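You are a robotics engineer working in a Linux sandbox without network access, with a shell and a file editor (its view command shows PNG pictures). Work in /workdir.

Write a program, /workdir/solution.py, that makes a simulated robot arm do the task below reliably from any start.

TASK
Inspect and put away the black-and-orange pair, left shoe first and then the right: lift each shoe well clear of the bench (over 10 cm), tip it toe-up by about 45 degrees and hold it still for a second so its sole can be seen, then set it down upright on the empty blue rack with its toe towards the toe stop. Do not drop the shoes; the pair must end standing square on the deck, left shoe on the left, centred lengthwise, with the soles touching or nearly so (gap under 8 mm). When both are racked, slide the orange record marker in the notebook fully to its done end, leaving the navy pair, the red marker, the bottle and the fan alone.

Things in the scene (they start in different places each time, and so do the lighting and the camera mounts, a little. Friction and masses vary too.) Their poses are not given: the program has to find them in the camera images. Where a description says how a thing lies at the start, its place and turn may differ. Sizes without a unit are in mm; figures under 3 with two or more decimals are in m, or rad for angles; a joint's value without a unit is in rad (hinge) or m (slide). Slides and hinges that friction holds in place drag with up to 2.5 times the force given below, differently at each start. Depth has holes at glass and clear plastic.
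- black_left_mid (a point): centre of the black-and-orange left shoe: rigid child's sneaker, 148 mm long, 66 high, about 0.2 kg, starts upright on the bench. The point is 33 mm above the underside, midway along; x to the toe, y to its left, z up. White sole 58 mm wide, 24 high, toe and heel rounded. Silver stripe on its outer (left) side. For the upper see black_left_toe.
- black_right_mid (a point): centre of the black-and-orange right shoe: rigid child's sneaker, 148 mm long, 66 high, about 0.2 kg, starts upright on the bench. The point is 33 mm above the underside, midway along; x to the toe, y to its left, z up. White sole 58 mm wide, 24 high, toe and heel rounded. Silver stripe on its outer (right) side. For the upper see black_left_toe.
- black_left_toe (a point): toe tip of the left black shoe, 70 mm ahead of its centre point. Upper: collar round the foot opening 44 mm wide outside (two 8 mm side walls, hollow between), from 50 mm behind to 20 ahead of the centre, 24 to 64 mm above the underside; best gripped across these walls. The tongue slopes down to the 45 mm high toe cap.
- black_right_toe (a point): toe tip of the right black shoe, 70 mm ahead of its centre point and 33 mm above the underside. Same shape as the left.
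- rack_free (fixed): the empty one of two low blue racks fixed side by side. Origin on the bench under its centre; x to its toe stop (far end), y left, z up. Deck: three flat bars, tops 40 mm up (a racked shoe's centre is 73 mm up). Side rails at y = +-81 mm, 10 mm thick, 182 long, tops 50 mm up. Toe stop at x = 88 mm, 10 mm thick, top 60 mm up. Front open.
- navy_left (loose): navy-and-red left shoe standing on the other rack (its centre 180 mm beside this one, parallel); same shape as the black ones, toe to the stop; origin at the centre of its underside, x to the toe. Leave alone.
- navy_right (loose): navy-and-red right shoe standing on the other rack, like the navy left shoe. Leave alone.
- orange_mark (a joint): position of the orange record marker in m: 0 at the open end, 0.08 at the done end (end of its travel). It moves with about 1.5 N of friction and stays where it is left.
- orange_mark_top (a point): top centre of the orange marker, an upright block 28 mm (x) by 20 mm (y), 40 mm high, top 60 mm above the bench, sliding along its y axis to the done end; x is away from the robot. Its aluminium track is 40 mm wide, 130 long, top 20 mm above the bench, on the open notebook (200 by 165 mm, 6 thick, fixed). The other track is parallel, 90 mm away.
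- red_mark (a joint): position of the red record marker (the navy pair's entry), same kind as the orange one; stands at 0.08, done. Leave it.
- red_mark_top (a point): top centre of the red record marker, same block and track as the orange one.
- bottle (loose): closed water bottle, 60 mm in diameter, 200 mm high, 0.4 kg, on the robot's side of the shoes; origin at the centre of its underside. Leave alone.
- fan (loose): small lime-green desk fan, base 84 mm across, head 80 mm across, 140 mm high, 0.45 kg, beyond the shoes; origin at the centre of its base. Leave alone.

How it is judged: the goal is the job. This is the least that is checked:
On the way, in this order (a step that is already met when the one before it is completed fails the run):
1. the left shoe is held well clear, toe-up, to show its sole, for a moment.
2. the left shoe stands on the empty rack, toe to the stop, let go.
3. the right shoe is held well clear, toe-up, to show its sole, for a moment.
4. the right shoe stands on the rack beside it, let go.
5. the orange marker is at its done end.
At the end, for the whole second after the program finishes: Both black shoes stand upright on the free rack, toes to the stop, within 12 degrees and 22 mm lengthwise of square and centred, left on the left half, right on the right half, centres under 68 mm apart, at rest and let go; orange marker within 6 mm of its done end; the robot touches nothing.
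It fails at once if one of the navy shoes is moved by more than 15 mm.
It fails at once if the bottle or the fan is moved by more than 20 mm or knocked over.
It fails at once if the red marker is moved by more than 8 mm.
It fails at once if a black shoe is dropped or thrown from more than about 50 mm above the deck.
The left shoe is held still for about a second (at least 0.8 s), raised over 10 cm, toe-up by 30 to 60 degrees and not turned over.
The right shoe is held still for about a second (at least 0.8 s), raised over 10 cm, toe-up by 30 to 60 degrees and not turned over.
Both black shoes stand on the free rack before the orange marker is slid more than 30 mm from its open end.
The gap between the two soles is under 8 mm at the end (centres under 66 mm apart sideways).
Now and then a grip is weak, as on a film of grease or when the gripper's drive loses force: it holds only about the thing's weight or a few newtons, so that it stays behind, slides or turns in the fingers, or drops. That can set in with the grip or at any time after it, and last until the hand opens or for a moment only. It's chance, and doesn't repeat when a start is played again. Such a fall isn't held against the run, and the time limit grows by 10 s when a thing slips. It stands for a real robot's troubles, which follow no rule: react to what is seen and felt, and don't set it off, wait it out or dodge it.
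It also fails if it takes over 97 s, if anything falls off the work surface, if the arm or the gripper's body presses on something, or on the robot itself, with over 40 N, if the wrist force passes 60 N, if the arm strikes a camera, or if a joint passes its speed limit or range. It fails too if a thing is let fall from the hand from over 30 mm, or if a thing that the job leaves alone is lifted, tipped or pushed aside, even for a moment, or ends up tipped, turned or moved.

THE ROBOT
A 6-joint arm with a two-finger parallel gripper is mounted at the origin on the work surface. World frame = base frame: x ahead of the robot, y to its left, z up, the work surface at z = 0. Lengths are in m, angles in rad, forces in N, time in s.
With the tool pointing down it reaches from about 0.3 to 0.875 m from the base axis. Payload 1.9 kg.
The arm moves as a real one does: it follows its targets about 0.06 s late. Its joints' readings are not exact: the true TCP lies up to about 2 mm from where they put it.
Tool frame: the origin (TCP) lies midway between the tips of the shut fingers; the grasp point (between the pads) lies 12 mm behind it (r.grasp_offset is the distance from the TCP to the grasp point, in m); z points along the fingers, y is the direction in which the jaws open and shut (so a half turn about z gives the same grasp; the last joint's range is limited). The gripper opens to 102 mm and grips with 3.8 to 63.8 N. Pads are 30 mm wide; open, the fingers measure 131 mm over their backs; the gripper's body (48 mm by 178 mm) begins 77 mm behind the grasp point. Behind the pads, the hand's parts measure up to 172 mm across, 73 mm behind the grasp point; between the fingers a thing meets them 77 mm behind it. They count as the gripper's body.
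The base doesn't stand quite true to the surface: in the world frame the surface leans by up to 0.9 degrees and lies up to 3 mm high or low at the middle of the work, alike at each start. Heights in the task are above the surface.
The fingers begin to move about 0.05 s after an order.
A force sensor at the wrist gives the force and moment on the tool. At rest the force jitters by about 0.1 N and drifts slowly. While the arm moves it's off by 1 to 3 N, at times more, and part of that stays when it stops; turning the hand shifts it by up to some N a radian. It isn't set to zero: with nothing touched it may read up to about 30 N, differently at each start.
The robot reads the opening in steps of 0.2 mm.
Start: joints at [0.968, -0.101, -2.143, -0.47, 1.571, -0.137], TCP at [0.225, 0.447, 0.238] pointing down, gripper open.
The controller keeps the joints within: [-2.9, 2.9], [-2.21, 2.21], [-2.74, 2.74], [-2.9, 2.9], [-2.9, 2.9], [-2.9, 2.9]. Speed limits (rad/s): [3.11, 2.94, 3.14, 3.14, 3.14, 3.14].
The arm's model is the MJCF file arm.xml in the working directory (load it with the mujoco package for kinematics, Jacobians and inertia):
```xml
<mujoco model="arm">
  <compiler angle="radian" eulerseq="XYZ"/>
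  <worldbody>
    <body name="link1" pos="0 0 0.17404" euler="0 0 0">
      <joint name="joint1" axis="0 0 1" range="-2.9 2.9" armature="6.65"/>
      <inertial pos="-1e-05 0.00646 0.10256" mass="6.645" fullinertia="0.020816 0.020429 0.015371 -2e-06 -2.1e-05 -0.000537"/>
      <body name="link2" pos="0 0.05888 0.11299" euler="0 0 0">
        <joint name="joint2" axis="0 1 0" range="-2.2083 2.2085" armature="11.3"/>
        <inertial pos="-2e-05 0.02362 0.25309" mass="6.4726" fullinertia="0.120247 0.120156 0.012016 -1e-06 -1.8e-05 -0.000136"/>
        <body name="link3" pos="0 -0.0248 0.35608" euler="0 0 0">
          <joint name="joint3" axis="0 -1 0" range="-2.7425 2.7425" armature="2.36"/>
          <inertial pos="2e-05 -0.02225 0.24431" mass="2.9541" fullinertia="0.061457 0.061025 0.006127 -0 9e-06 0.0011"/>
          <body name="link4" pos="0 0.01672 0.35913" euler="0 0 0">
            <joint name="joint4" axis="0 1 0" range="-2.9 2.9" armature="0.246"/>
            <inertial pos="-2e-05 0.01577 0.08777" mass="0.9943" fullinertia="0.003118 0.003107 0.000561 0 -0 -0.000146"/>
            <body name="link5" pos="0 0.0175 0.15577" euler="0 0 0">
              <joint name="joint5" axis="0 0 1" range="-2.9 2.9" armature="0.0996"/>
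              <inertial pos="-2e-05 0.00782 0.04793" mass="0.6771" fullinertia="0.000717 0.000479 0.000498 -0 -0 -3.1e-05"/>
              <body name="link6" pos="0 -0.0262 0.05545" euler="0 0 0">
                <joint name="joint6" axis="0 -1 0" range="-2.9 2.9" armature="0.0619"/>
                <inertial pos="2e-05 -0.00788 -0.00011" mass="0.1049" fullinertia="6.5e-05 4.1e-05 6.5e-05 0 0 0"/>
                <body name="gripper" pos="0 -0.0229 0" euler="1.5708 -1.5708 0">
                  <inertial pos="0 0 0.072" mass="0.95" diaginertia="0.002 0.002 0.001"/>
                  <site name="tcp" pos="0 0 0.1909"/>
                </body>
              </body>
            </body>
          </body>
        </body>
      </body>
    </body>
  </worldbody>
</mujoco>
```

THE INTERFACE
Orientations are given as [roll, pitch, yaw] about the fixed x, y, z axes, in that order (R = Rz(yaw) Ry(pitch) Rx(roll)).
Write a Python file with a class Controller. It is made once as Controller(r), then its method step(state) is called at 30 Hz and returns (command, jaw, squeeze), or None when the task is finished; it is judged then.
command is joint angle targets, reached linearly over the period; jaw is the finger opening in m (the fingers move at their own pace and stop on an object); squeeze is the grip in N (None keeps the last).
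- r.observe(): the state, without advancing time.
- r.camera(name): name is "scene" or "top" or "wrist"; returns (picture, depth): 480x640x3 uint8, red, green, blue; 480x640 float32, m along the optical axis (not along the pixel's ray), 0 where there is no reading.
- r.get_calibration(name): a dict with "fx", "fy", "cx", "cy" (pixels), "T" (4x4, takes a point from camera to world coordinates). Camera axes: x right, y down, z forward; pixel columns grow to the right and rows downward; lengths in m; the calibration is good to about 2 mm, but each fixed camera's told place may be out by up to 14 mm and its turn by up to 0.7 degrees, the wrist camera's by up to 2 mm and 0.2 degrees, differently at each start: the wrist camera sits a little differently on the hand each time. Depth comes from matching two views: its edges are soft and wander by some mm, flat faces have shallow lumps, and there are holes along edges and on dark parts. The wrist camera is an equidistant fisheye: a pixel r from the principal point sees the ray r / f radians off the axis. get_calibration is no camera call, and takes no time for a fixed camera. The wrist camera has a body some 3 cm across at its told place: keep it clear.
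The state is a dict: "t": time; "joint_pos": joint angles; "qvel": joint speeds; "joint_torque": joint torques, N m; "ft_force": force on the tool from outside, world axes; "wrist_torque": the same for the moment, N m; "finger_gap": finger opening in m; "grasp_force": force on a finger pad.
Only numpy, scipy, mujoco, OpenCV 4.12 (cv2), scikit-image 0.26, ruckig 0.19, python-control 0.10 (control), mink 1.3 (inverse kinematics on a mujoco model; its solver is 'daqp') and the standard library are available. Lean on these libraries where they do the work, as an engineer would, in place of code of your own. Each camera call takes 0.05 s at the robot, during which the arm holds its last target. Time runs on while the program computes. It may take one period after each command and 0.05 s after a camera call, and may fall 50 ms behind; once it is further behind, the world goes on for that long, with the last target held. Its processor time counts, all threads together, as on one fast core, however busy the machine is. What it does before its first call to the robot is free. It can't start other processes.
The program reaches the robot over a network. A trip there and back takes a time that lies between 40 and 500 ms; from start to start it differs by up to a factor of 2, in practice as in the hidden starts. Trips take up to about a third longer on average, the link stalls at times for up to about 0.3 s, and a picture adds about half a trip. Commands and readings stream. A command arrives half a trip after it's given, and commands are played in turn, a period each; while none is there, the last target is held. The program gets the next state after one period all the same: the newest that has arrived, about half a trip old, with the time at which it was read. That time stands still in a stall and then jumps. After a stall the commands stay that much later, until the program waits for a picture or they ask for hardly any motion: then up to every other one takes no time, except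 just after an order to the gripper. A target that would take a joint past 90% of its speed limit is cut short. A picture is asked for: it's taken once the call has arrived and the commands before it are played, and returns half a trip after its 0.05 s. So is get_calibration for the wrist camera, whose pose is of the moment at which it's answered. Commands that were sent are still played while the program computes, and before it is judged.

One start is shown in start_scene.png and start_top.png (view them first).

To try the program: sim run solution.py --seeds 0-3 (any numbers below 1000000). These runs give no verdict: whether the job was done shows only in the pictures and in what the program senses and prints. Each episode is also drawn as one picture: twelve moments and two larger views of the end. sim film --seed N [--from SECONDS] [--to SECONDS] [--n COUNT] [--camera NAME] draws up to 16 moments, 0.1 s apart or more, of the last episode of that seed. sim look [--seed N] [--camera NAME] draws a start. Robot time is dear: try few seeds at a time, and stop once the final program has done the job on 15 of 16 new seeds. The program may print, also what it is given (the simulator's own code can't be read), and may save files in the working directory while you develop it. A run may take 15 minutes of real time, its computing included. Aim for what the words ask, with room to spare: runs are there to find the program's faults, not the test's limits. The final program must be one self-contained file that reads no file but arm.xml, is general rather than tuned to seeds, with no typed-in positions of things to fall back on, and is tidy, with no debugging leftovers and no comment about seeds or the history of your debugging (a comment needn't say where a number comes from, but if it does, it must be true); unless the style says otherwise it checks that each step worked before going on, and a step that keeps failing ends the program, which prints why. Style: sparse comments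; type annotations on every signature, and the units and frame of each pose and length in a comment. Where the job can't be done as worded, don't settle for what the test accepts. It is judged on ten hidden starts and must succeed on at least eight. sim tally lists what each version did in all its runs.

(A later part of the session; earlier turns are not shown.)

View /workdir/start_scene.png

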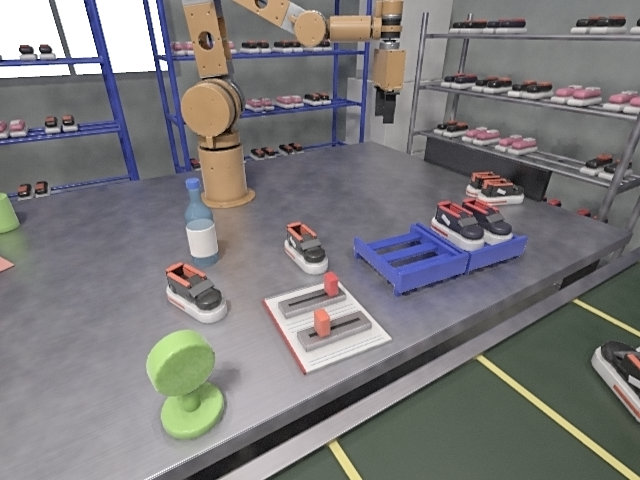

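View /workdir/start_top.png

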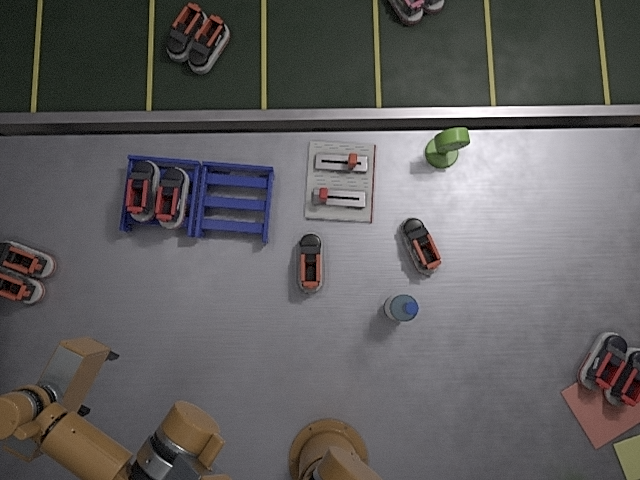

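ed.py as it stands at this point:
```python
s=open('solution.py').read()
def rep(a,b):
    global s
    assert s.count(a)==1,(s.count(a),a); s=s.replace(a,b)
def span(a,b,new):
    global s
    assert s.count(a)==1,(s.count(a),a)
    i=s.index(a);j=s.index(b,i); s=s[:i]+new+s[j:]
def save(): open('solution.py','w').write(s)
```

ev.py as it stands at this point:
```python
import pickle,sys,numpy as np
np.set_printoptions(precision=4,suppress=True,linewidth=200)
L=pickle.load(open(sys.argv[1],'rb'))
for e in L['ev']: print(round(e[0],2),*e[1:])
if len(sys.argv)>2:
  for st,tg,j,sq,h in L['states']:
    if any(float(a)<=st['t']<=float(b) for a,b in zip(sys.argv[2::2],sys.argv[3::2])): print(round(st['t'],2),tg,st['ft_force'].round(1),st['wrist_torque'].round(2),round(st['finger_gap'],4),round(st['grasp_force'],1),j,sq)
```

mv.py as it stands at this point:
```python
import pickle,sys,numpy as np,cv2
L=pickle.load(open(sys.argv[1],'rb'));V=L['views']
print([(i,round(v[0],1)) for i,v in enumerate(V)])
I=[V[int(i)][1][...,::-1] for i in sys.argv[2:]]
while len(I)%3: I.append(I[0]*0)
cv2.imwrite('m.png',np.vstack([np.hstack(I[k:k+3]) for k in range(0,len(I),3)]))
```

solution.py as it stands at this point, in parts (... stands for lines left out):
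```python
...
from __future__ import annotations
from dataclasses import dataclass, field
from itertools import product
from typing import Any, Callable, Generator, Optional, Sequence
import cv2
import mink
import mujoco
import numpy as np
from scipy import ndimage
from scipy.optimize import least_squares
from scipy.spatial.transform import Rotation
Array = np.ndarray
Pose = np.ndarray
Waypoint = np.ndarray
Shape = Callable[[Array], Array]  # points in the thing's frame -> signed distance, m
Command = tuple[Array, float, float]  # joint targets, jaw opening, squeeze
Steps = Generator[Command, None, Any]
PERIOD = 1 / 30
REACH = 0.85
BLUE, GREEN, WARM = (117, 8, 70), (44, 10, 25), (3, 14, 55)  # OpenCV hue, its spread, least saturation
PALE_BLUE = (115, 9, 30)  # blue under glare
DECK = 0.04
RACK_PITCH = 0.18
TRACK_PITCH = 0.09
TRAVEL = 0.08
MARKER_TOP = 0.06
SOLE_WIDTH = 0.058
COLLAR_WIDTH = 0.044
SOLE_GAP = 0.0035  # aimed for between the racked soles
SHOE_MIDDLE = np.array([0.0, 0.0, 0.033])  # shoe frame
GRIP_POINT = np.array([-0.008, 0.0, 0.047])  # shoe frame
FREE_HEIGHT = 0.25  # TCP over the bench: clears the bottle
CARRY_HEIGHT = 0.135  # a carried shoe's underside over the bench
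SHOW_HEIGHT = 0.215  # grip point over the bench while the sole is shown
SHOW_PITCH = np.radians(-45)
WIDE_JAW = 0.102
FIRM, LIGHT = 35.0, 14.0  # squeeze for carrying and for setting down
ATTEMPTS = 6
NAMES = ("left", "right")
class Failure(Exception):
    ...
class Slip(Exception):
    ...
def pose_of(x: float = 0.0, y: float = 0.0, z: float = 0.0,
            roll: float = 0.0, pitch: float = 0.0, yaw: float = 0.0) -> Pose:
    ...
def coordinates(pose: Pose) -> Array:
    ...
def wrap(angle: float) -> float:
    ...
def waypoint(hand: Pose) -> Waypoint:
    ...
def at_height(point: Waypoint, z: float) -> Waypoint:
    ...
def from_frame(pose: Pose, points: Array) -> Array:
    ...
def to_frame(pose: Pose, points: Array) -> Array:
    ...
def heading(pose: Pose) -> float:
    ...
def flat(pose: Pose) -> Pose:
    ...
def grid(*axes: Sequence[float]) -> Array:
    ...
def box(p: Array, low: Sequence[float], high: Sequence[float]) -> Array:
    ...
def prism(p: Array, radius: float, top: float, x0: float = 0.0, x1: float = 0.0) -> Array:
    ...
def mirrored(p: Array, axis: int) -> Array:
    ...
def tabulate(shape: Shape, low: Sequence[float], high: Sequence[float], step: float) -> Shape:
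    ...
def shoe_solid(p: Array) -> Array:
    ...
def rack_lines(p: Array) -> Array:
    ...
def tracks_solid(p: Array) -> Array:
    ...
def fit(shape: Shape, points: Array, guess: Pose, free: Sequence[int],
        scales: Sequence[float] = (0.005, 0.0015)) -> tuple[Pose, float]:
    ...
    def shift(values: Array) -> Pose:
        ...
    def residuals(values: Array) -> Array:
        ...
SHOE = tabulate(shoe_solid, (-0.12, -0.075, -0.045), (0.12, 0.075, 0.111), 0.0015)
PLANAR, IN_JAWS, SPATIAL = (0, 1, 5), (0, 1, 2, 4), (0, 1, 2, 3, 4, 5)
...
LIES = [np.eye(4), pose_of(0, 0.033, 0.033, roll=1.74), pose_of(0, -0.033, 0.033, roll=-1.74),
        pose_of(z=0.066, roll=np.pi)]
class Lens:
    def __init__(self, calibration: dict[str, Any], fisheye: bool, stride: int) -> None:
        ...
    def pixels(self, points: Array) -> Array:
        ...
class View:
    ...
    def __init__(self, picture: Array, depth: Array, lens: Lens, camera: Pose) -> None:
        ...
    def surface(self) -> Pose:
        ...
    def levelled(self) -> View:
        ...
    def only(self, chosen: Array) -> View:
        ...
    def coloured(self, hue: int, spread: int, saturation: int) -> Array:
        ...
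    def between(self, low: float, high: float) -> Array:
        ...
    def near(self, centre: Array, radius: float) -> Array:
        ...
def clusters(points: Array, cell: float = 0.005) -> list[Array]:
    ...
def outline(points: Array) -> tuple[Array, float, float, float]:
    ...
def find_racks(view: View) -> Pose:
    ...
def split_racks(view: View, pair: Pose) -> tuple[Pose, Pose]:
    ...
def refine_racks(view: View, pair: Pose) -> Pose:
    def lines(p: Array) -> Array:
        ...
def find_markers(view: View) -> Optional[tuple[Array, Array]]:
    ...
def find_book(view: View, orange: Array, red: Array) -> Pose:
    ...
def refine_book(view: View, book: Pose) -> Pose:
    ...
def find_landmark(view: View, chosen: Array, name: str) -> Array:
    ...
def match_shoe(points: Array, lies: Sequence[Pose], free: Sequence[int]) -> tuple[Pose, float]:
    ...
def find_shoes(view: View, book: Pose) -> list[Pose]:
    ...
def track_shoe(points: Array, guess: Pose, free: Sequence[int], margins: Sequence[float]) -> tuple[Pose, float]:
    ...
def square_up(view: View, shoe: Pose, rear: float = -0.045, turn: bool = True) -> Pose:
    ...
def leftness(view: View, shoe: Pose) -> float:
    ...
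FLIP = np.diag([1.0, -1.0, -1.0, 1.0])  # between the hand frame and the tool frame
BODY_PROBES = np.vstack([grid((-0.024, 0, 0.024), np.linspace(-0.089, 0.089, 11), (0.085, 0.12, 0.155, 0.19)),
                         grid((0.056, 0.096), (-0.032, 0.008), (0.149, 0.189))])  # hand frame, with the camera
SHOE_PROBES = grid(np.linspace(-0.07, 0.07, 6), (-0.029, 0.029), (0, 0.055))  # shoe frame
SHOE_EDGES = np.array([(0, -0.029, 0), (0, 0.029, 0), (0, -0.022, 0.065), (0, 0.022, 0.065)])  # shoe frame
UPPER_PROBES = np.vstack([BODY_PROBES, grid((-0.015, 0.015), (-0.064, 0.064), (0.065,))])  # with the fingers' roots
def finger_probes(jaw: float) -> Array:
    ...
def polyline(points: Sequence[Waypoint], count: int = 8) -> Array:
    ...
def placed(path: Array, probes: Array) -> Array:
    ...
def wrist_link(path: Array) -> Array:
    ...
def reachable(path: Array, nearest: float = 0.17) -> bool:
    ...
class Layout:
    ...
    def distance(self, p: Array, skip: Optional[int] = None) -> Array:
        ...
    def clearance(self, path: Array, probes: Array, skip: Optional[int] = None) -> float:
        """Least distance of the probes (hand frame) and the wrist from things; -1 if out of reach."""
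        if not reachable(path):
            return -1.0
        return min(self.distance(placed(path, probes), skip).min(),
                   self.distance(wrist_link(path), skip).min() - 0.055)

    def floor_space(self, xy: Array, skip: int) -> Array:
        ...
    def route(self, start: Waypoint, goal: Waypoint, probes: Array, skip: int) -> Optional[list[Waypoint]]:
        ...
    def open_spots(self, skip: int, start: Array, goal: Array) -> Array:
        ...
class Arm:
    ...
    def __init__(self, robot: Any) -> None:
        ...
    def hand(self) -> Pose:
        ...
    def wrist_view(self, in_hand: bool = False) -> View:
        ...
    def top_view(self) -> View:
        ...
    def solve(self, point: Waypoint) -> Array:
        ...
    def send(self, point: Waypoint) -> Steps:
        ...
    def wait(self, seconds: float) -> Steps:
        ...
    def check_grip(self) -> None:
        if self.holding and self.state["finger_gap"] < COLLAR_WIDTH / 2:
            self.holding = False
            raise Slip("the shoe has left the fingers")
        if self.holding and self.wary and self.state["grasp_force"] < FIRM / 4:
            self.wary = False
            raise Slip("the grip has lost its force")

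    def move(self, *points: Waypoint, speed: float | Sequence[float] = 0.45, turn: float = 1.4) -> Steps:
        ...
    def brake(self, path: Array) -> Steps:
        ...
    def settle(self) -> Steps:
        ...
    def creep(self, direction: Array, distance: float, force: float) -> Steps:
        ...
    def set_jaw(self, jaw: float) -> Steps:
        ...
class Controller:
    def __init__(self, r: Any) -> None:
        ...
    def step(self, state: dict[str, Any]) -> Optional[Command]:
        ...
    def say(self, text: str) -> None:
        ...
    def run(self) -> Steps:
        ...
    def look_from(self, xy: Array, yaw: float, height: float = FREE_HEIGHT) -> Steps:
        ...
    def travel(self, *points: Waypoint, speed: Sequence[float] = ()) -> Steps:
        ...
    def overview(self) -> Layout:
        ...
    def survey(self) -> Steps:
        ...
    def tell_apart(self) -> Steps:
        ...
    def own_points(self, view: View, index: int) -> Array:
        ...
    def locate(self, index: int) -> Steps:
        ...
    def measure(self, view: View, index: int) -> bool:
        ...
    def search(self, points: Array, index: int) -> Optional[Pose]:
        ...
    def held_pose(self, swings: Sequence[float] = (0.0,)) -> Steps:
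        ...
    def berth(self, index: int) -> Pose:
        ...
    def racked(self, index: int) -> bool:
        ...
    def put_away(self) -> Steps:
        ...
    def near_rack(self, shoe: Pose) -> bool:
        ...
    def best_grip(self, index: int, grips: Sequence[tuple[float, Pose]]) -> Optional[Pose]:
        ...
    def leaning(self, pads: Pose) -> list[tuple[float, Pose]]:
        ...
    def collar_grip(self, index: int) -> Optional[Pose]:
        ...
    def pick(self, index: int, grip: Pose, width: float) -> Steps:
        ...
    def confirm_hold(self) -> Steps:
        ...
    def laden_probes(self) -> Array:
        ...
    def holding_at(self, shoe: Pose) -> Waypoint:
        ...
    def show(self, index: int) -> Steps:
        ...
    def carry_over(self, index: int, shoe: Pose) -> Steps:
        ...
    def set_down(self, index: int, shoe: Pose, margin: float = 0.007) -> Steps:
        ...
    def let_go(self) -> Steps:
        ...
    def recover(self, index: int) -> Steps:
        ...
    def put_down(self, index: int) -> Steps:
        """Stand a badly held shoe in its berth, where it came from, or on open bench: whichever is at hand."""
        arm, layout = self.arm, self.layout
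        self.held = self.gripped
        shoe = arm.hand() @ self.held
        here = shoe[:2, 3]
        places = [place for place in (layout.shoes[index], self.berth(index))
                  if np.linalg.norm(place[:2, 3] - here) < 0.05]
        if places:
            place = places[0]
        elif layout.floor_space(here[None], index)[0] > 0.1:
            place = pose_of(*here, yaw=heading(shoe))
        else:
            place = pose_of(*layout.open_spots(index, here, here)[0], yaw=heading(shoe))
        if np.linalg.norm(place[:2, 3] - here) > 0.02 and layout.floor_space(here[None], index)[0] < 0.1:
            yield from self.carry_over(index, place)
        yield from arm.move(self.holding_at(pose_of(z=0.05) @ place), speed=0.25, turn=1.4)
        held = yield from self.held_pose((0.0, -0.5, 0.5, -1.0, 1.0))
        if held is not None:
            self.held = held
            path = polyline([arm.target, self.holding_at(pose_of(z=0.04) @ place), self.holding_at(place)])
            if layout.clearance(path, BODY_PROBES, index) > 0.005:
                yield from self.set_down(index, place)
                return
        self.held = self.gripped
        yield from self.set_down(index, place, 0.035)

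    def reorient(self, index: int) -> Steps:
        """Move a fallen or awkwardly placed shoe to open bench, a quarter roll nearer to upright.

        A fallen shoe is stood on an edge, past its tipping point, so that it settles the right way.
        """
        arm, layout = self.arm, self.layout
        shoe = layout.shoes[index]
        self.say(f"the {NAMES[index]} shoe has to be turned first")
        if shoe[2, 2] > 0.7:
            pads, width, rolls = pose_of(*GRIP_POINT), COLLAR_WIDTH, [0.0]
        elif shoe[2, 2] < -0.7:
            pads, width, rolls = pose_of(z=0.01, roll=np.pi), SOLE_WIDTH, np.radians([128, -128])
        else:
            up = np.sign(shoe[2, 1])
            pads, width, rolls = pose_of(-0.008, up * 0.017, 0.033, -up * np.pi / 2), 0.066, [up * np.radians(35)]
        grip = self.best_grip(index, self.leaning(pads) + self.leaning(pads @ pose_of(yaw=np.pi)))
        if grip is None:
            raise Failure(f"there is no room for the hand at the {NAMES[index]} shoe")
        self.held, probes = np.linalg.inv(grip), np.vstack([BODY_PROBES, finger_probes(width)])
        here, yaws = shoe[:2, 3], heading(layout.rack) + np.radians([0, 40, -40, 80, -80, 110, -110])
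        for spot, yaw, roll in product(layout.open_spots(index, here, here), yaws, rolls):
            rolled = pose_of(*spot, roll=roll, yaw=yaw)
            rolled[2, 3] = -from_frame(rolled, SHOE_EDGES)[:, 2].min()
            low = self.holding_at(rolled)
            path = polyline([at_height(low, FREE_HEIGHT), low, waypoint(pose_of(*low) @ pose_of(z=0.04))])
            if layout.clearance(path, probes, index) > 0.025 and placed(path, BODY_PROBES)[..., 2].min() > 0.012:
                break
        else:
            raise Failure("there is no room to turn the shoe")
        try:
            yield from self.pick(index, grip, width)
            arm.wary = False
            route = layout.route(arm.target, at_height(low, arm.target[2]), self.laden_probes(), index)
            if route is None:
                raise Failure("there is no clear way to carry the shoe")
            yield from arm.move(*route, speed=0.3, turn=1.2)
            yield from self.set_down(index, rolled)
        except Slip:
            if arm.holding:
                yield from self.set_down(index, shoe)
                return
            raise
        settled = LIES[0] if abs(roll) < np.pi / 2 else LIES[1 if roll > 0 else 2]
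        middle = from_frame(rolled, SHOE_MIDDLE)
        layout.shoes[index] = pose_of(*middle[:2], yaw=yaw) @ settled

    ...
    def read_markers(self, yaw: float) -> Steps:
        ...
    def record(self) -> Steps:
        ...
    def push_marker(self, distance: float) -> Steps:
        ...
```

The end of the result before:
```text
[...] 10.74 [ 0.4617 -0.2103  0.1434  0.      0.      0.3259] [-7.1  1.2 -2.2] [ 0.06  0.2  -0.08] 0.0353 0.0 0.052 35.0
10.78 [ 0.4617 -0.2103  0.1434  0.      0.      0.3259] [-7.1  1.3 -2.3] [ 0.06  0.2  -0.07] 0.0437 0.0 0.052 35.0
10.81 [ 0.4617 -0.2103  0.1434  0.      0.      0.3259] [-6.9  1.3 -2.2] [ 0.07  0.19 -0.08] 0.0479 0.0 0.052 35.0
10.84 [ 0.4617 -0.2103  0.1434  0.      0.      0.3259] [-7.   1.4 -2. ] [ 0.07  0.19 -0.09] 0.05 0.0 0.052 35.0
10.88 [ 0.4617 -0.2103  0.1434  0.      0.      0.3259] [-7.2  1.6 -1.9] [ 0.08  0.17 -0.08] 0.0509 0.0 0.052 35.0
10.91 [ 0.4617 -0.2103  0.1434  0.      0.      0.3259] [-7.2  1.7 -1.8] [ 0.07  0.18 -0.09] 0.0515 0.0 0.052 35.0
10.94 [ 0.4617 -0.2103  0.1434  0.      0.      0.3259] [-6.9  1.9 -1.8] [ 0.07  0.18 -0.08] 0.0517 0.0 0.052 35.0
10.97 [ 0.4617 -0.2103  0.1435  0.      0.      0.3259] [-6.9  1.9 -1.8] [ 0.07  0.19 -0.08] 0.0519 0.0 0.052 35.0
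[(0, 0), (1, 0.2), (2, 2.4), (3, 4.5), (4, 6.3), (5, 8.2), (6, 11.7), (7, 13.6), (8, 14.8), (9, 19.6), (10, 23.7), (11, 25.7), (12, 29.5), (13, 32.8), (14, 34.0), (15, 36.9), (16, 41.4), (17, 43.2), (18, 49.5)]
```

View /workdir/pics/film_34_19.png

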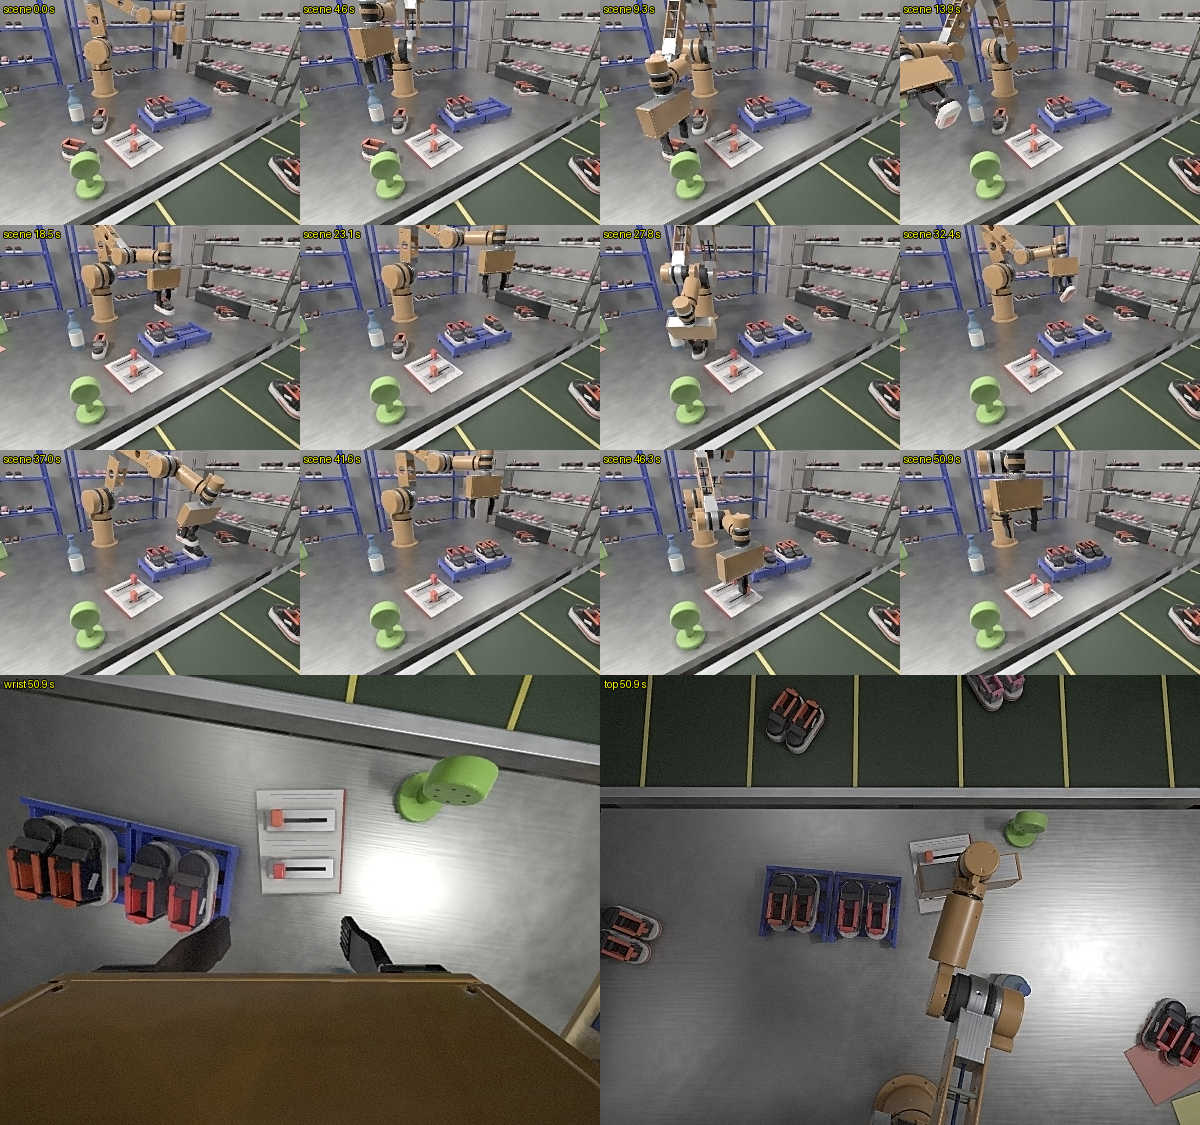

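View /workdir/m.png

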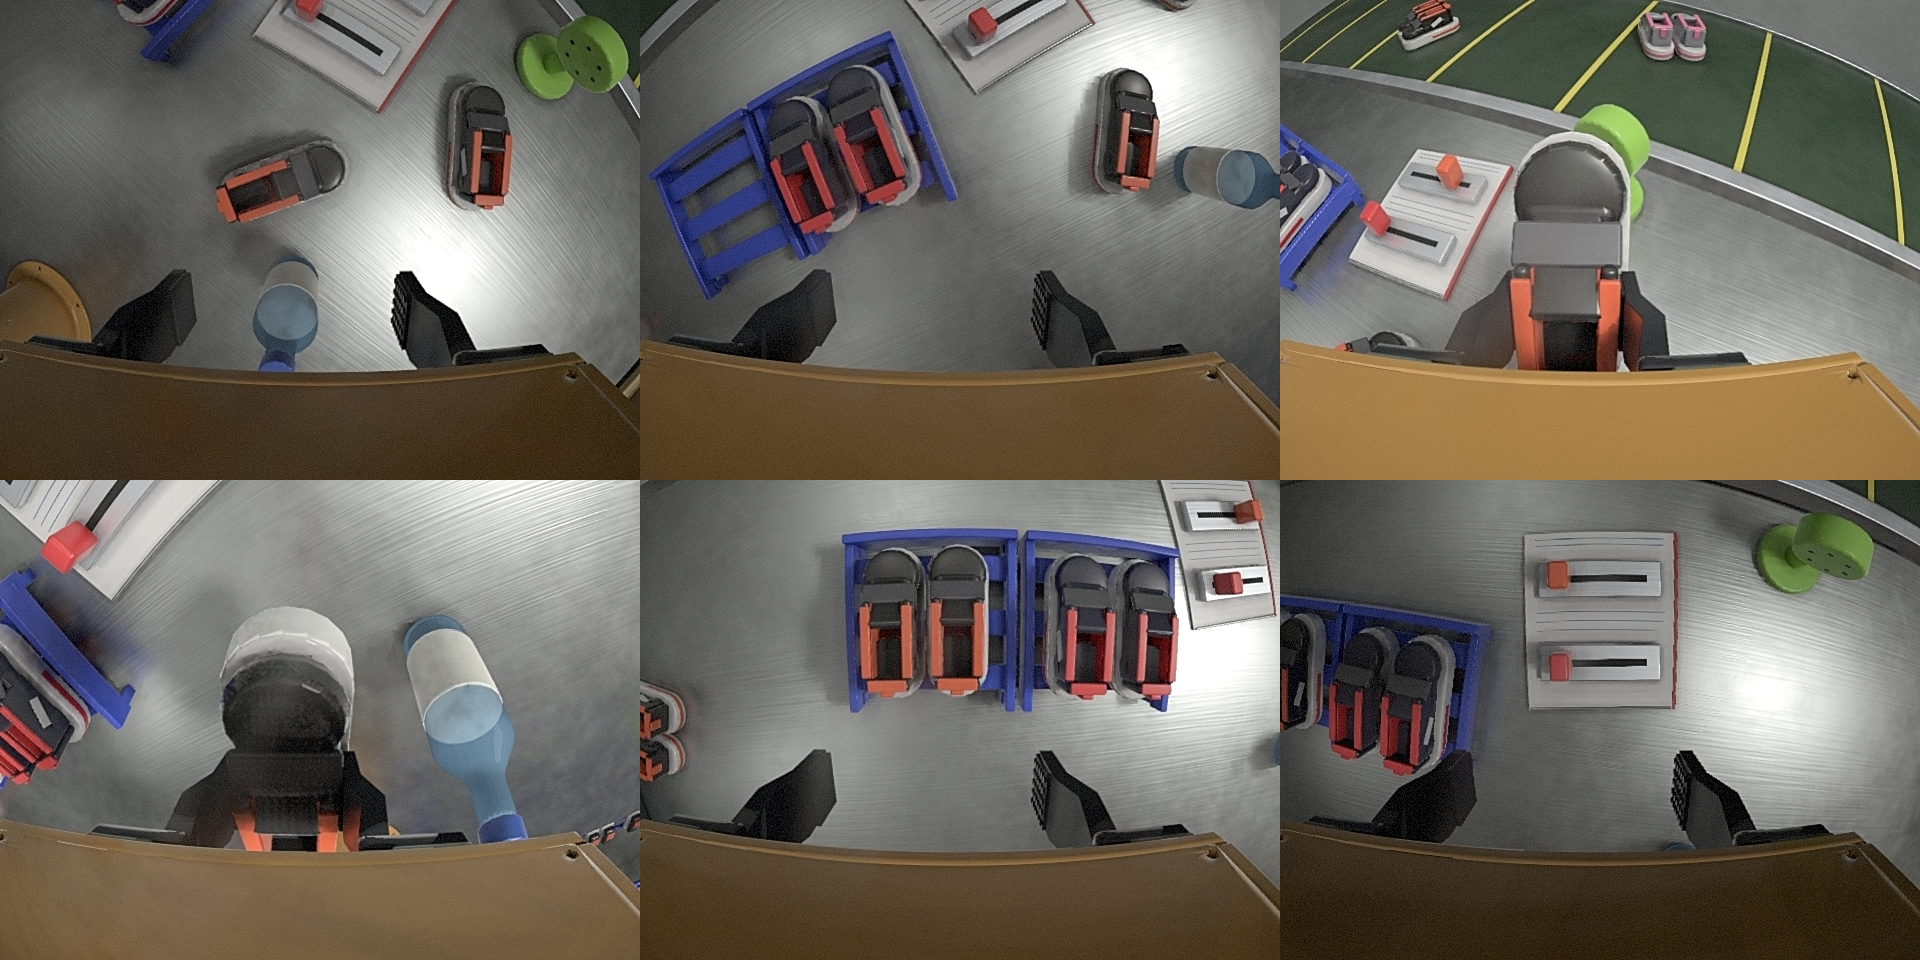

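```bash
cd /workdir; python - <<'E'
import pickle,glob
for f in sorted(glob.glob('data/r_*')):
    L=pickle.load(open(f,'rb')); print(f,min(s[0]['grasp_force'] for s in L['states'] if s[4] and s[3]==35))
E
cat > e5.py <<'E'
from ed import *
rep('self.state["grasp_force"] < FIRM / 4','self.state["grasp_force"] < 0.65 * self.squeeze')
rep('''        if np.linalg.norm(place[:2, 3] - here) > 0.02 and''','''        if shoe[2, 3] - place[2, 3] < 0.015:
            yield from arm.move(self.holding_at(place), speed=0.03)
            yield from self.let_go()
            return
        if np.linalg.norm(place[:2, 3] - here) > 0.02 and''')
save()
E
python e5.py
cat > inj_tail.py <<'E'

_D=Controller
class Controller(_D):
    def put_away(s):
        arm,l=s.arm,s.layout
        if MODE in('side','flip'):
            yield from s.locate(0)
            g=s.collar_grip(0); yield from s.pick(0,g,COLLAR_WIDTH)
            here=l.shoes[0][:2,3]; spot=l.open_spots(0,here,here)[0]
            for sg in (1,-1):
                r=pose_of(*spot,roll=sg*np.radians(57),yaw=0.2); r[2,3]=-from_frame(r,SHOE_EDGES)[:,2].min()+.002
                low=s.holding_at(r)
                if l.clearance(polyline([at_height(low,.25),low]),BODY_PROBES,0)>.02: break
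            yield from arm.move(at_height(arm.target,.27),at_height(low,.27),at_height(low,.12))
            yield from s.set_down(0,r)
            l.shoes[0]=pose_of(*spot)
            s.say('INJECTED')
        yield from super().put_away()
    n=0
    def confirm_hold(s):
        s.n+=1
        if MODE=='drop' and s.n in DROPS:
            a=s.arm; a.wary=False; a.jaw=.056
            for _ in range(12): yield from a.send(a.target)
            a.jaw=0; s.say('INJECTED')
            yield from a.wait(1)
        yield from super().confirm_hold()
E
cat > inj.sh <<'E'
(cat solution.py dbg_tail.py; echo "MODE='$2'; DROPS=($3)"; cat inj_tail.py) > inj.py; sim run inj.py --seeds $1
E
sh inj.sh 1 side & sleep 1; wait; sh inj.sh 5 drop 2,8
```

```text
data/r_6372408.pkl 34.053511203128615
data/r_6611468.pkl 34.996259808540344
data/r_6665093.pkl 34.91386950016022
data/r_6667168.pkl 34.96823966503143
data/r_6668453.pkl 30.957884788513184
data/r_7169633.pkl 34.97558355331421
data/r_7171205.pkl 34.971009492874146
data/r_7174980.pkl 34.85243082046509
data/r_7190636.pkl 0.0
seed 1: stopped at 13.18 s: the arm or the gripper's body pressed on something with over 40 N (arm forearm on table_c0) (13.18 s, 0.16 s of it while the program computed)
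  peaks (forces smoothed over 0.04 s; joint_speed as a share of its limit): {'wrist_N': 4.85, 'joint_speed': 0.68}
seed 1 drawn, picture: /workdir/pics/film_35_1.png
1 run
seed 5: ran (66.34 s, 0.27 s of it while the program computed)
  peaks (forces smoothed over 0.04 s; joint_speed as a share of its limit): {'wrist_N': 10.91, 'joint_speed': 0.69}
  printed:
     12.1 s  INJECTED
     12.4 s  left shoe: the shoe has left the fingers
     29.1 s  the left shoe is racked
     37.0 s  INJECTED
     37.3 s  right shoe: the shoe has left the fingers
     55.0 s  the right shoe is racked
     64.9 s  done
    data/r_7392403.pkl
seed 5 drawn, picture: /workdir/pics/film_36_5.png
1 run
```

View /workdir/pics/film_35_1.png

```bash
cd /workdir; python ev.py data/r_7392403.pkl | sed -n '8,22p;38,56p' | cut -c1-120; python mv.py data/r_7392403.pkl 8 9 10 17 18 19
```

View /workdir/m.png

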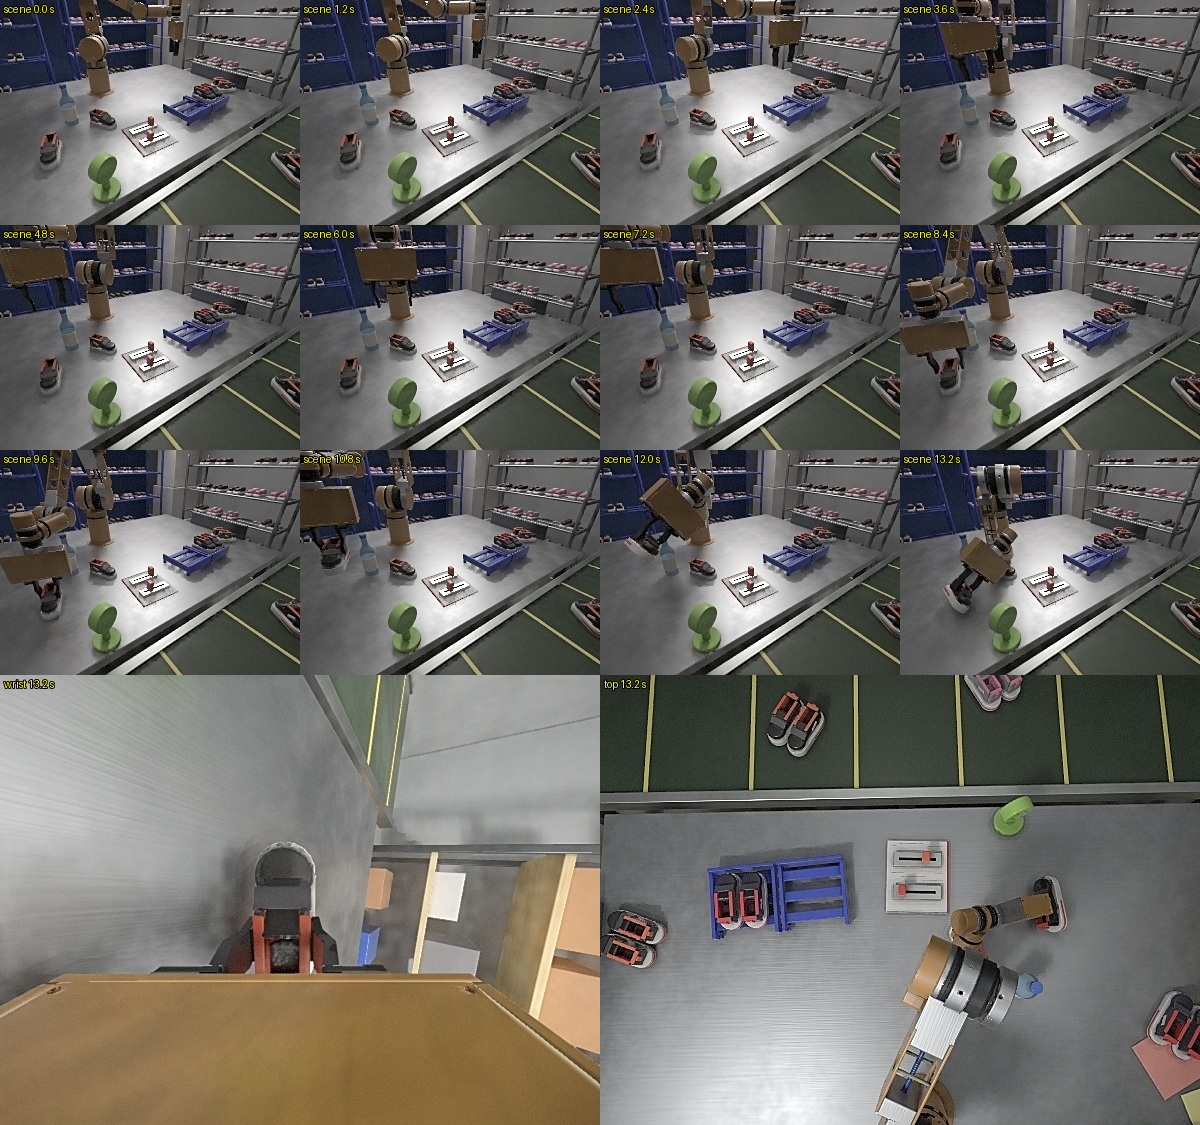

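```text
5.17 track_shoe (array([ 0.5178,  0.0452,  0.    ,  0.    ,  0.    , -0.5168]), 0.99)
5.17 leftness 0.0
5.17 track_shoe (array([ 0.4626, -0.3471,  0.    ,  0.    ,  0.    , -0.7913]), 0.97)
5.17 leftness -1.0
5.17 < tell_apart (True, array([ 0.53  , -0.1521,  0.25  ,  0.    ,  0.    , -0.8344]))
5.17 > locate 
6.65 track_shoe (array([ 0.5174,  0.0431,  0.0007, -0.0036,  0.0074, -0.5391]), 0.98)
6.65 < berth err [ 0.0497 -0.2724 -0.0393  0.      0.     -0.4833]
6.65 > pick 
10.33 track_shoe (array([ 0.0083,  0.0012, -0.0338,  0.    ,  0.0082,  0.    ]), 1.0)
10.33 > show 
12.37 > recover 
13.63 > locate 
15.41 track_shoe (array([ 0.5307,  0.038 ,  0.0006,  0.0091,  0.004 , -0.9063]), 0.99)
15.41 < berth err [ 0.0613 -0.2792 -0.0394  0.      0.     -0.9069]
31.34 < berth err [ 0.0097 -0.6015 -0.0393  0.      0.     -0.7401]
31.34 > pick 
34.78 track_shoe (array([ 0.0081,  0.0016, -0.0329,  0.    ,  0.0086,  0.    ]), 0.99)
34.78 > show 
37.32 > recover 
38.58 > locate 
39.96 track_shoe (array([ 0.537 , -0.376 ,  0.0007, -0.0038,  0.0034,  0.1721]), 0.98)
39.96 < berth err [ 0.0851 -0.628  -0.0393  0.      0.      0.2529]
39.96 > pick 
43.48 track_shoe (array([ 0.0082, -0.0002, -0.0326,  0.    ,  0.013 ,  0.    ]), 0.99)
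43.48 > show 
45.35 track_shoe (array([ 0.0076,  0.0001, -0.0324,  0.    ,  0.0137,  0.    ]), 1.0)
46.53 track_shoe (array([ 0.0077,  0.0009, -0.0324,  0.    ,  0.0133,  0.    ]), 1.0)
47.7 > carry_over 
50.67 track_shoe (array([ 0.0082,  0.0012, -0.0326,  0.    ,  0.0089,  0.    ]), 0.99)
50.67 > set_down 
51.74 > creep 
52.51 < creep (True, array([ 0.4667,  0.2555,  0.0753,  0.    , -0.0089, -0.0376]))
53.74 > locate 
[(0, 0), (1, 0.2), (2, 2.1), (3, 3.8), (4, 5.2), (5, 6.7), (6, 10.3), (7, 15.4), (8, 19.2), (9, 21.2), (10, 22.3), (11, 25.0), (12, 29.1), (13, 31.3), (14, 34.8), (15, 40.0), (16, 43.5), (17, 45.4), (18, 46.5), (19, 50.7), (20, 55.0), (21, 56.9), (22, 64.9)]
```

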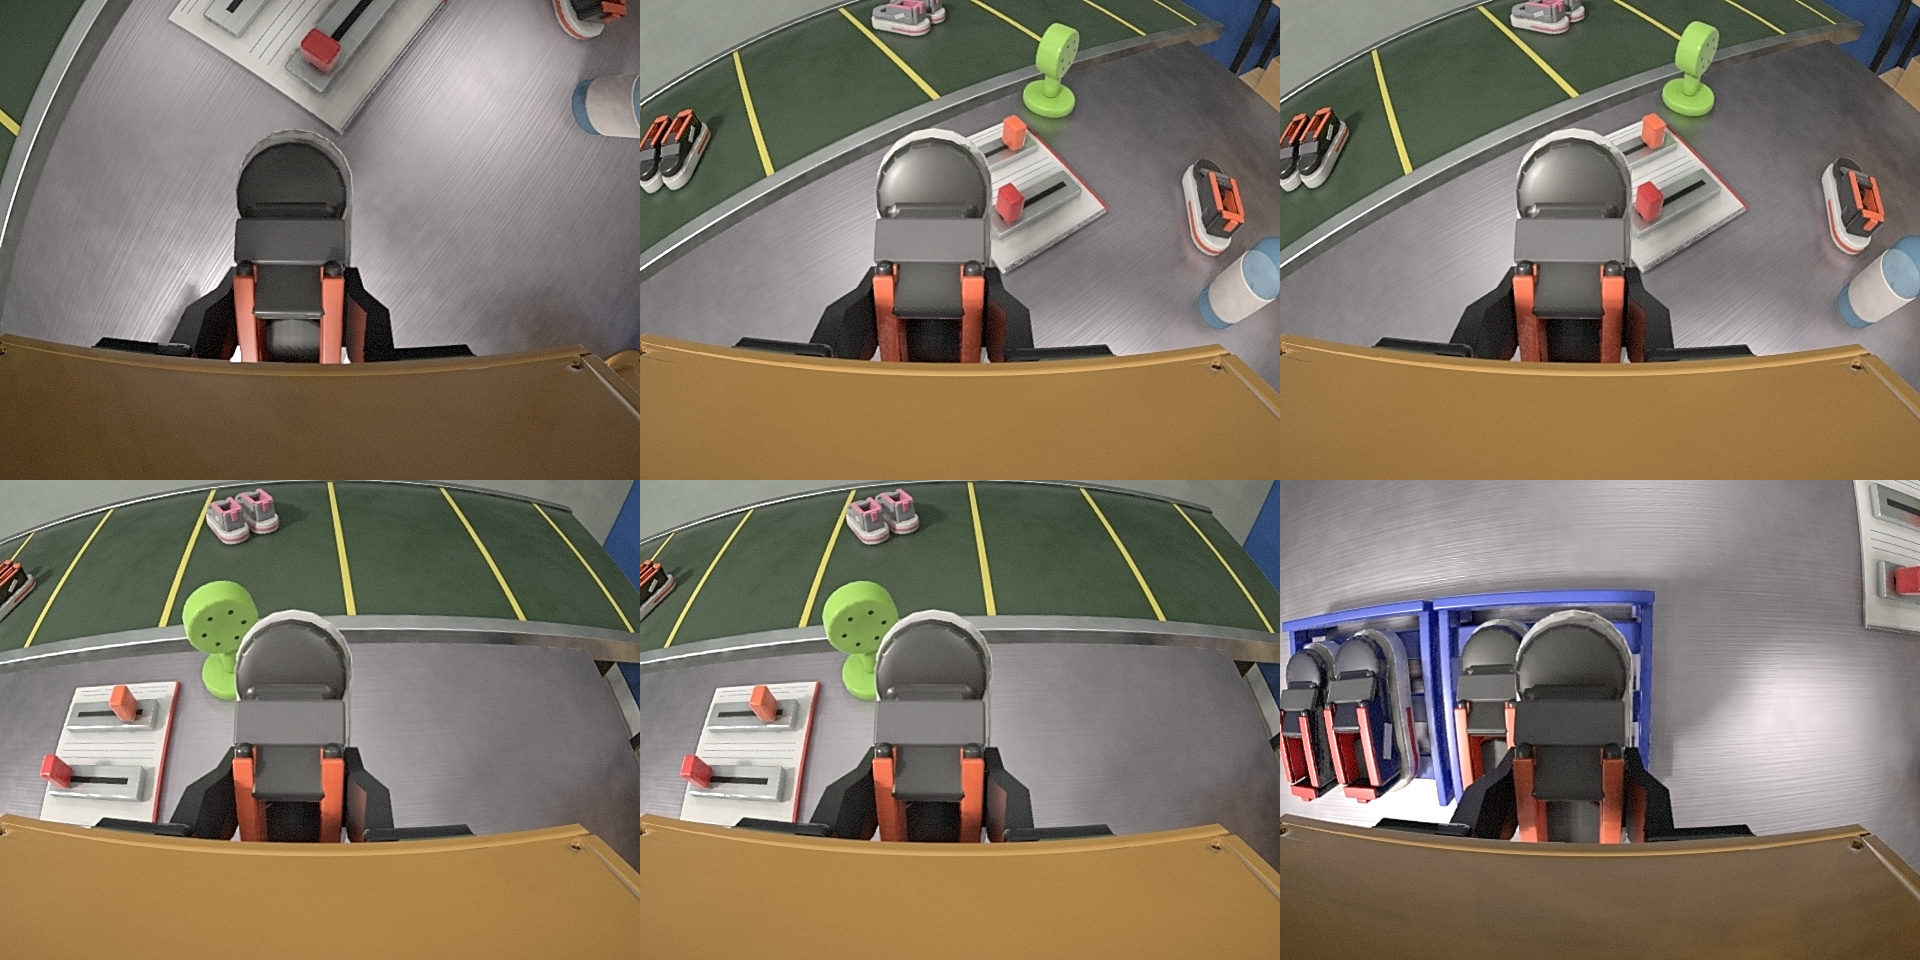

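```bash
cd /workdir; cat > e6.py <<'E'
from ed import *
rep('''        return min(self.distance(placed(path, probes), skip).min(),
                   self.distance(wrist_link(path), skip).min() - 0.055)''','''        wrist = wrist_link(path)
        return min(self.distance(placed(path, probes), skip).min(),
                   self.distance(wrist, skip).min() - 0.06, wrist[..., 2].min() - 0.1)''')
save()
s=open('inj_tail.py').read()
a=s.index("            here=l.shoes");b=s.index("            yield from arm.move(at_height(arm.target,.27)")
s=s[:a]+'''            here=l.shoes[0][:2,3]
            for spot,sg in product(l.open_spots(0,here,here),(1,-1)):
                r=pose_of(*spot,roll=sg*np.radians(57),yaw=np.arctan2(spot[1],spot[0])); r[2,3]=-from_frame(r,SHOE_EDGES)[:,2].min()+.002
                low=s.holding_at(r)
                if l.clearance(polyline([at_height(arm.target,.27),at_height(low,.27),low]),BODY_PROBES,0)>.03: break
            else: raise Failure('harness')
'''+s[b:]
open('inj_tail.py','w').write(s)
E
python e6.py; sh inj.sh 1 side | tee o.txt;  python ev.py $(grep -o 'data/r.*pkl' o.txt) | sed -n '12,50p' | cut -c1-120
```

```text
seed 1: ran (59.78 s, 0.28 s of it while the program computed)
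  peaks (forces smoothed over 0.04 s; joint_speed as a share of its limit): {'wrist_N': 10.87, 'joint_speed': 0.64}
  printed:
     15.3 s  INJECTED
     33.8 s  the left shoe is racked
     50.8 s  the right shoe is racked
     58.4 s  done
    data/r_7511063.pkl
seed 1 drawn, picture: /workdir/pics/film_37_1.png
1 run
5.84 < tell_apart (False, array([ 0.479 , -0.1676,  0.25  ,  0.    ,  0.    , -0.3946]))
5.84 > locate 
7.17 track_shoe (array([ 0.5014, -0.3746,  0.0002, -0.0031,  0.0063, -0.3336]), 0.97)
7.17 < berth err [-0.1163 -0.6592 -0.0398  0.      0.     -0.3851]
7.17 > pick 
11.99 > set_down 
12.96 > creep 
13.89 < creep (True, array([ 0.4945, -0.3886,  0.0454,  1.0018,  0.0947, -0.4716]))
15.29 > locate 
17.18 track_shoe (array([ 0.5289, -0.3565,  0.0002,  0.001 ,  0.0065, -0.5983]), 0.97)
17.18 < berth err [-0.0882 -0.6455 -0.0398  0.      0.     -0.7203]
17.18 > pick 
21.03 track_shoe (array([ 0.0095,  0.0029, -0.0338,  0.    ,  0.0122,  0.    ]), 1.0)
21.03 > show 
23.65 track_shoe (array([ 0.0091,  0.0023, -0.0338,  0.    ,  0.0127,  0.    ]), 0.99)
24.83 track_shoe (array([ 0.0094,  0.0028, -0.0338,  0.    ,  0.0101,  0.    ]), 0.99)
26.0 > carry_over 
29.45 track_shoe (array([ 0.0095,  0.0023, -0.0339,  0.    ,  0.0102,  0.    ]), 0.99)
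29.45 > set_down 
30.52 > creep 
31.35 < creep (True, array([ 0.5407,  0.2902,  0.075 ,  0.    , -0.0102,  0.1017]))
32.58 > locate 
33.83 track_shoe (array([ 0.5504,  0.2931,  0.04  , -0.0055,  0.0065,  0.114 ]), 0.97)
33.83 < berth err [ 0.0002  0.0009  0.      0.      0.     -0.0012]
33.83 > locate 
35.85 track_shoe (array([ 0.4047, -0.1396,  0.0003,  0.0041,  0.002 ,  0.511 ]), 0.96)
35.85 < berth err [-0.1882 -0.357  -0.0397  0.      0.      0.3928]
35.85 > pick 
39.56 track_shoe (array([ 0.0068,  0.003 , -0.0349,  0.    ,  0.0132,  0.    ]), 1.0)
39.56 > show 
41.74 track_shoe (array([ 0.0065,  0.0023, -0.0349,  0.    ,  0.0122,  0.    ]), 1.0)
42.92 track_shoe (array([ 0.0064,  0.0029, -0.0349,  0.    ,  0.0137,  0.    ]), 1.0)
44.09 > carry_over 
46.77 track_shoe (array([ 0.0068,  0.003 , -0.0351,  0.    ,  0.0093,  0.    ]), 1.0)
46.77 > set_down 
47.88 > creep 
48.38 < creep (True, array([ 0.5497,  0.2303,  0.0808,  0.    , -0.0093,  0.1017]))
49.58 > locate 
50.83 track_shoe (array([ 0.557 ,  0.2333,  0.0401, -0.0042,  0.0053,  0.1146]), 0.97)
```

```bash
cd /workdir; python - <<'E'
s=open('inj_tail.py').read()
s=s.replace("np.radians(57)","np.radians(ROLL)").replace(".min()+.002",".min()+UP").replace(">.03: break",">.01: break")
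s=s.replace('''at_height(low,.12))
            yield from s.set_down(0,r)
''','''low)
            arm.holding=False
            yield from arm.set_jaw(.1)
            yield from arm.move(waypoint(pose_of(*low)@pose_of(z=.09)),speed=.2)
            yield from arm.move(at_height(arm.target,.27))
''').replace("        yield from super().put_away()\n","        yield from super().put_away()\n    def record(s): yield from ()\n    def show(s,i): raise Failure('harness end'); yield\n" if 1 else "")
s=s.replace("def show(s,i): raise Failure('harness end'); yield","def show(s,i):\n        if MODE!='drop': raise Failure('harness end')\n        yield from super().show(i)")
open('inj_tail.py','w').write("ROLL,UP=DROPS[:2]\n"+s)
E
sh inj.sh 1 side 82,0.052 | tee o.txt;  python ev.py $(grep -o 'data/r.*pkl' o.txt) | sed -n '15,50p' | cut -c1-120
```

```text
seed 1: ran (15.61 s, 0.07 s of it while the program computed)
  peaks (forces smoothed over 0.04 s; joint_speed as a share of its limit): {'wrist_N': 5.03, 'joint_speed': 0.66}
  printed:
     14.2 s  stopped: the hand cannot reach [ 0.409 -0.471  0.203  1.433  0.024 -0.484]
    data/r_7559788.pkl
seed 1 drawn, picture: /workdir/pics/film_38_1.png
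1 run
7.18 < berth err [-0.1156 -0.6589 -0.0398  0.      0.     -0.3872]
7.18 > pick
```

```bash
cd /workdir; sh inj.sh 1 side 72,0.03 | tee o.txt;  python ev.py $(grep -o 'data/r.*pkl' o.txt) | sed -n '15,50p' | cut -c1-120
```

```text
seed 1: ran (15.7 s, 0.07 s of it while the program computed)
  peaks (forces smoothed over 0.04 s; joint_speed as a share of its limit): {'wrist_N': 4.76, 'joint_speed': 0.64}
  printed:
     14.3 s  stopped: the hand cannot reach [ 0.456 -0.47   0.269  1.261  0.054 -0.452]
    data/r_7603504.pkl
seed 1 drawn, picture: /workdir/pics/film_39_1.png
1 run
7.17 < berth err [-0.1151 -0.6595 -0.0398  0.      0.     -0.3847]
7.17 > pick
```

```bash
cd /workdir; cat > e7.py <<'E'
from ed import *
rep('''            path = polyline([at_height(low, FREE_HEIGHT), low, waypoint(pose_of(*low) @ pose_of(z=0.04))])
''','''            back = waypoint(pose_of(*low) @ pose_of(z=0.04))
            path = polyline([at_height(low, FREE_HEIGHT), low, back, at_height(back, FREE_HEIGHT)])
''')
save()
E
python e7.py; sed -i 's/yield from arm.move(at_height(arm.target,.27))$/yield from arm.move(np.r_[arm.target[:2],.27,0,0,arm.target[5]])/' inj_tail.py; sh inj.sh 1 side 72,0.03 | tee o.txt;  python ev.py $(grep -o 'data/r.*pkl' o.txt) | sed -n '15,50p' | cut -c1-120
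```

```text
seed 1: ran (21.61 s, 0.24 s of it while the program computed)
  peaks (forces smoothed over 0.04 s; joint_speed as a share of its limit): {'wrist_N': 4.76, 'joint_speed': 0.64}
  printed:
     15.1 s  INJECTED
     20.3 s  stopped: harness end
    data/r_7662646.pkl
seed 1 drawn, picture: /workdir/pics/film_40_1.png
1 run
7.28 < berth err [-0.1161 -0.6594 -0.0397  0.      0.     -0.3844]
7.28 > pick 
15.07 > locate 
16.29 track_shoe (array([ 0.5243, -0.3634,  0.0002,  0.0035,  0.005 , -0.7772]), 0.97)
16.29 < berth err [-0.0939 -0.652  -0.0398  0.      0.     -0.894 ]
16.29 > pick 
20.27 track_shoe (array([ 0.0098,  0.003 , -0.0336,  0.    ,  0.0119,  0.    ]), 1.0)
```

```bash
cd /workdir; python - <<'E'
s=open('inj_tail.py').read()
s=s.replace("        yield from super().put_away()\n","""        if MODE=='push':
            yield from s.locate(0)
            S=l.shoes[0]; arm.jaw=0
            a,b=(waypoint(S@pose_of(-.015,ROLL*y,.046)) for y in (-.045,.06))
            yield from s.travel(at_height(a,.15),a,speed=(.2,))
            yield from arm.move(b,speed=.08)
            yield from arm.move(at_height(b,.2)); arm.jaw=WIDE_JAW
            s.say('INJECTED')
        yield from super().put_away()
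""")
open('inj_tail.py','w').write(s)
E
sh inj.sh 1 push -1,0 | tee o.txt;  python ev.py $(grep -o 'data/r.*pkl' o.txt) | sed -n '15,50p' | cut -c1-120
```

```text
seed 1: ran (18.51 s, 0.28 s of it while the program computed)
  peaks (forces smoothed over 0.04 s; joint_speed as a share of its limit): {'wrist_N': 2.99, 'joint_speed': 0.64}
  printed:
     11.1 s  INJECTED
     17.2 s  stopped: harness end
    data/r_7727759.pkl
seed 1 drawn, picture: /workdir/pics/film_41_1.png
1 run
7.22 < berth err [-0.1172 -0.6588 -0.0398  0.      0.     -0.389 ]
11.12 > locate 
12.38 track_shoe (array([ 0.5013, -0.3744,  0.0002,  0.    ,  0.    , -0.2862]), 0.0)
13.62 track_shoe (array([ 0.4785, -0.4604,  0.0002,  0.0011,  0.0092, -0.1355]), 0.96)
13.62 < berth err [-0.1487 -0.742  -0.0398  0.      0.     -0.2318]
13.62 > pick 
17.17 track_shoe (array([ 0.0083,  0.0022, -0.0337,  0.    ,  0.0106,  0.    ]), 0.99)
```

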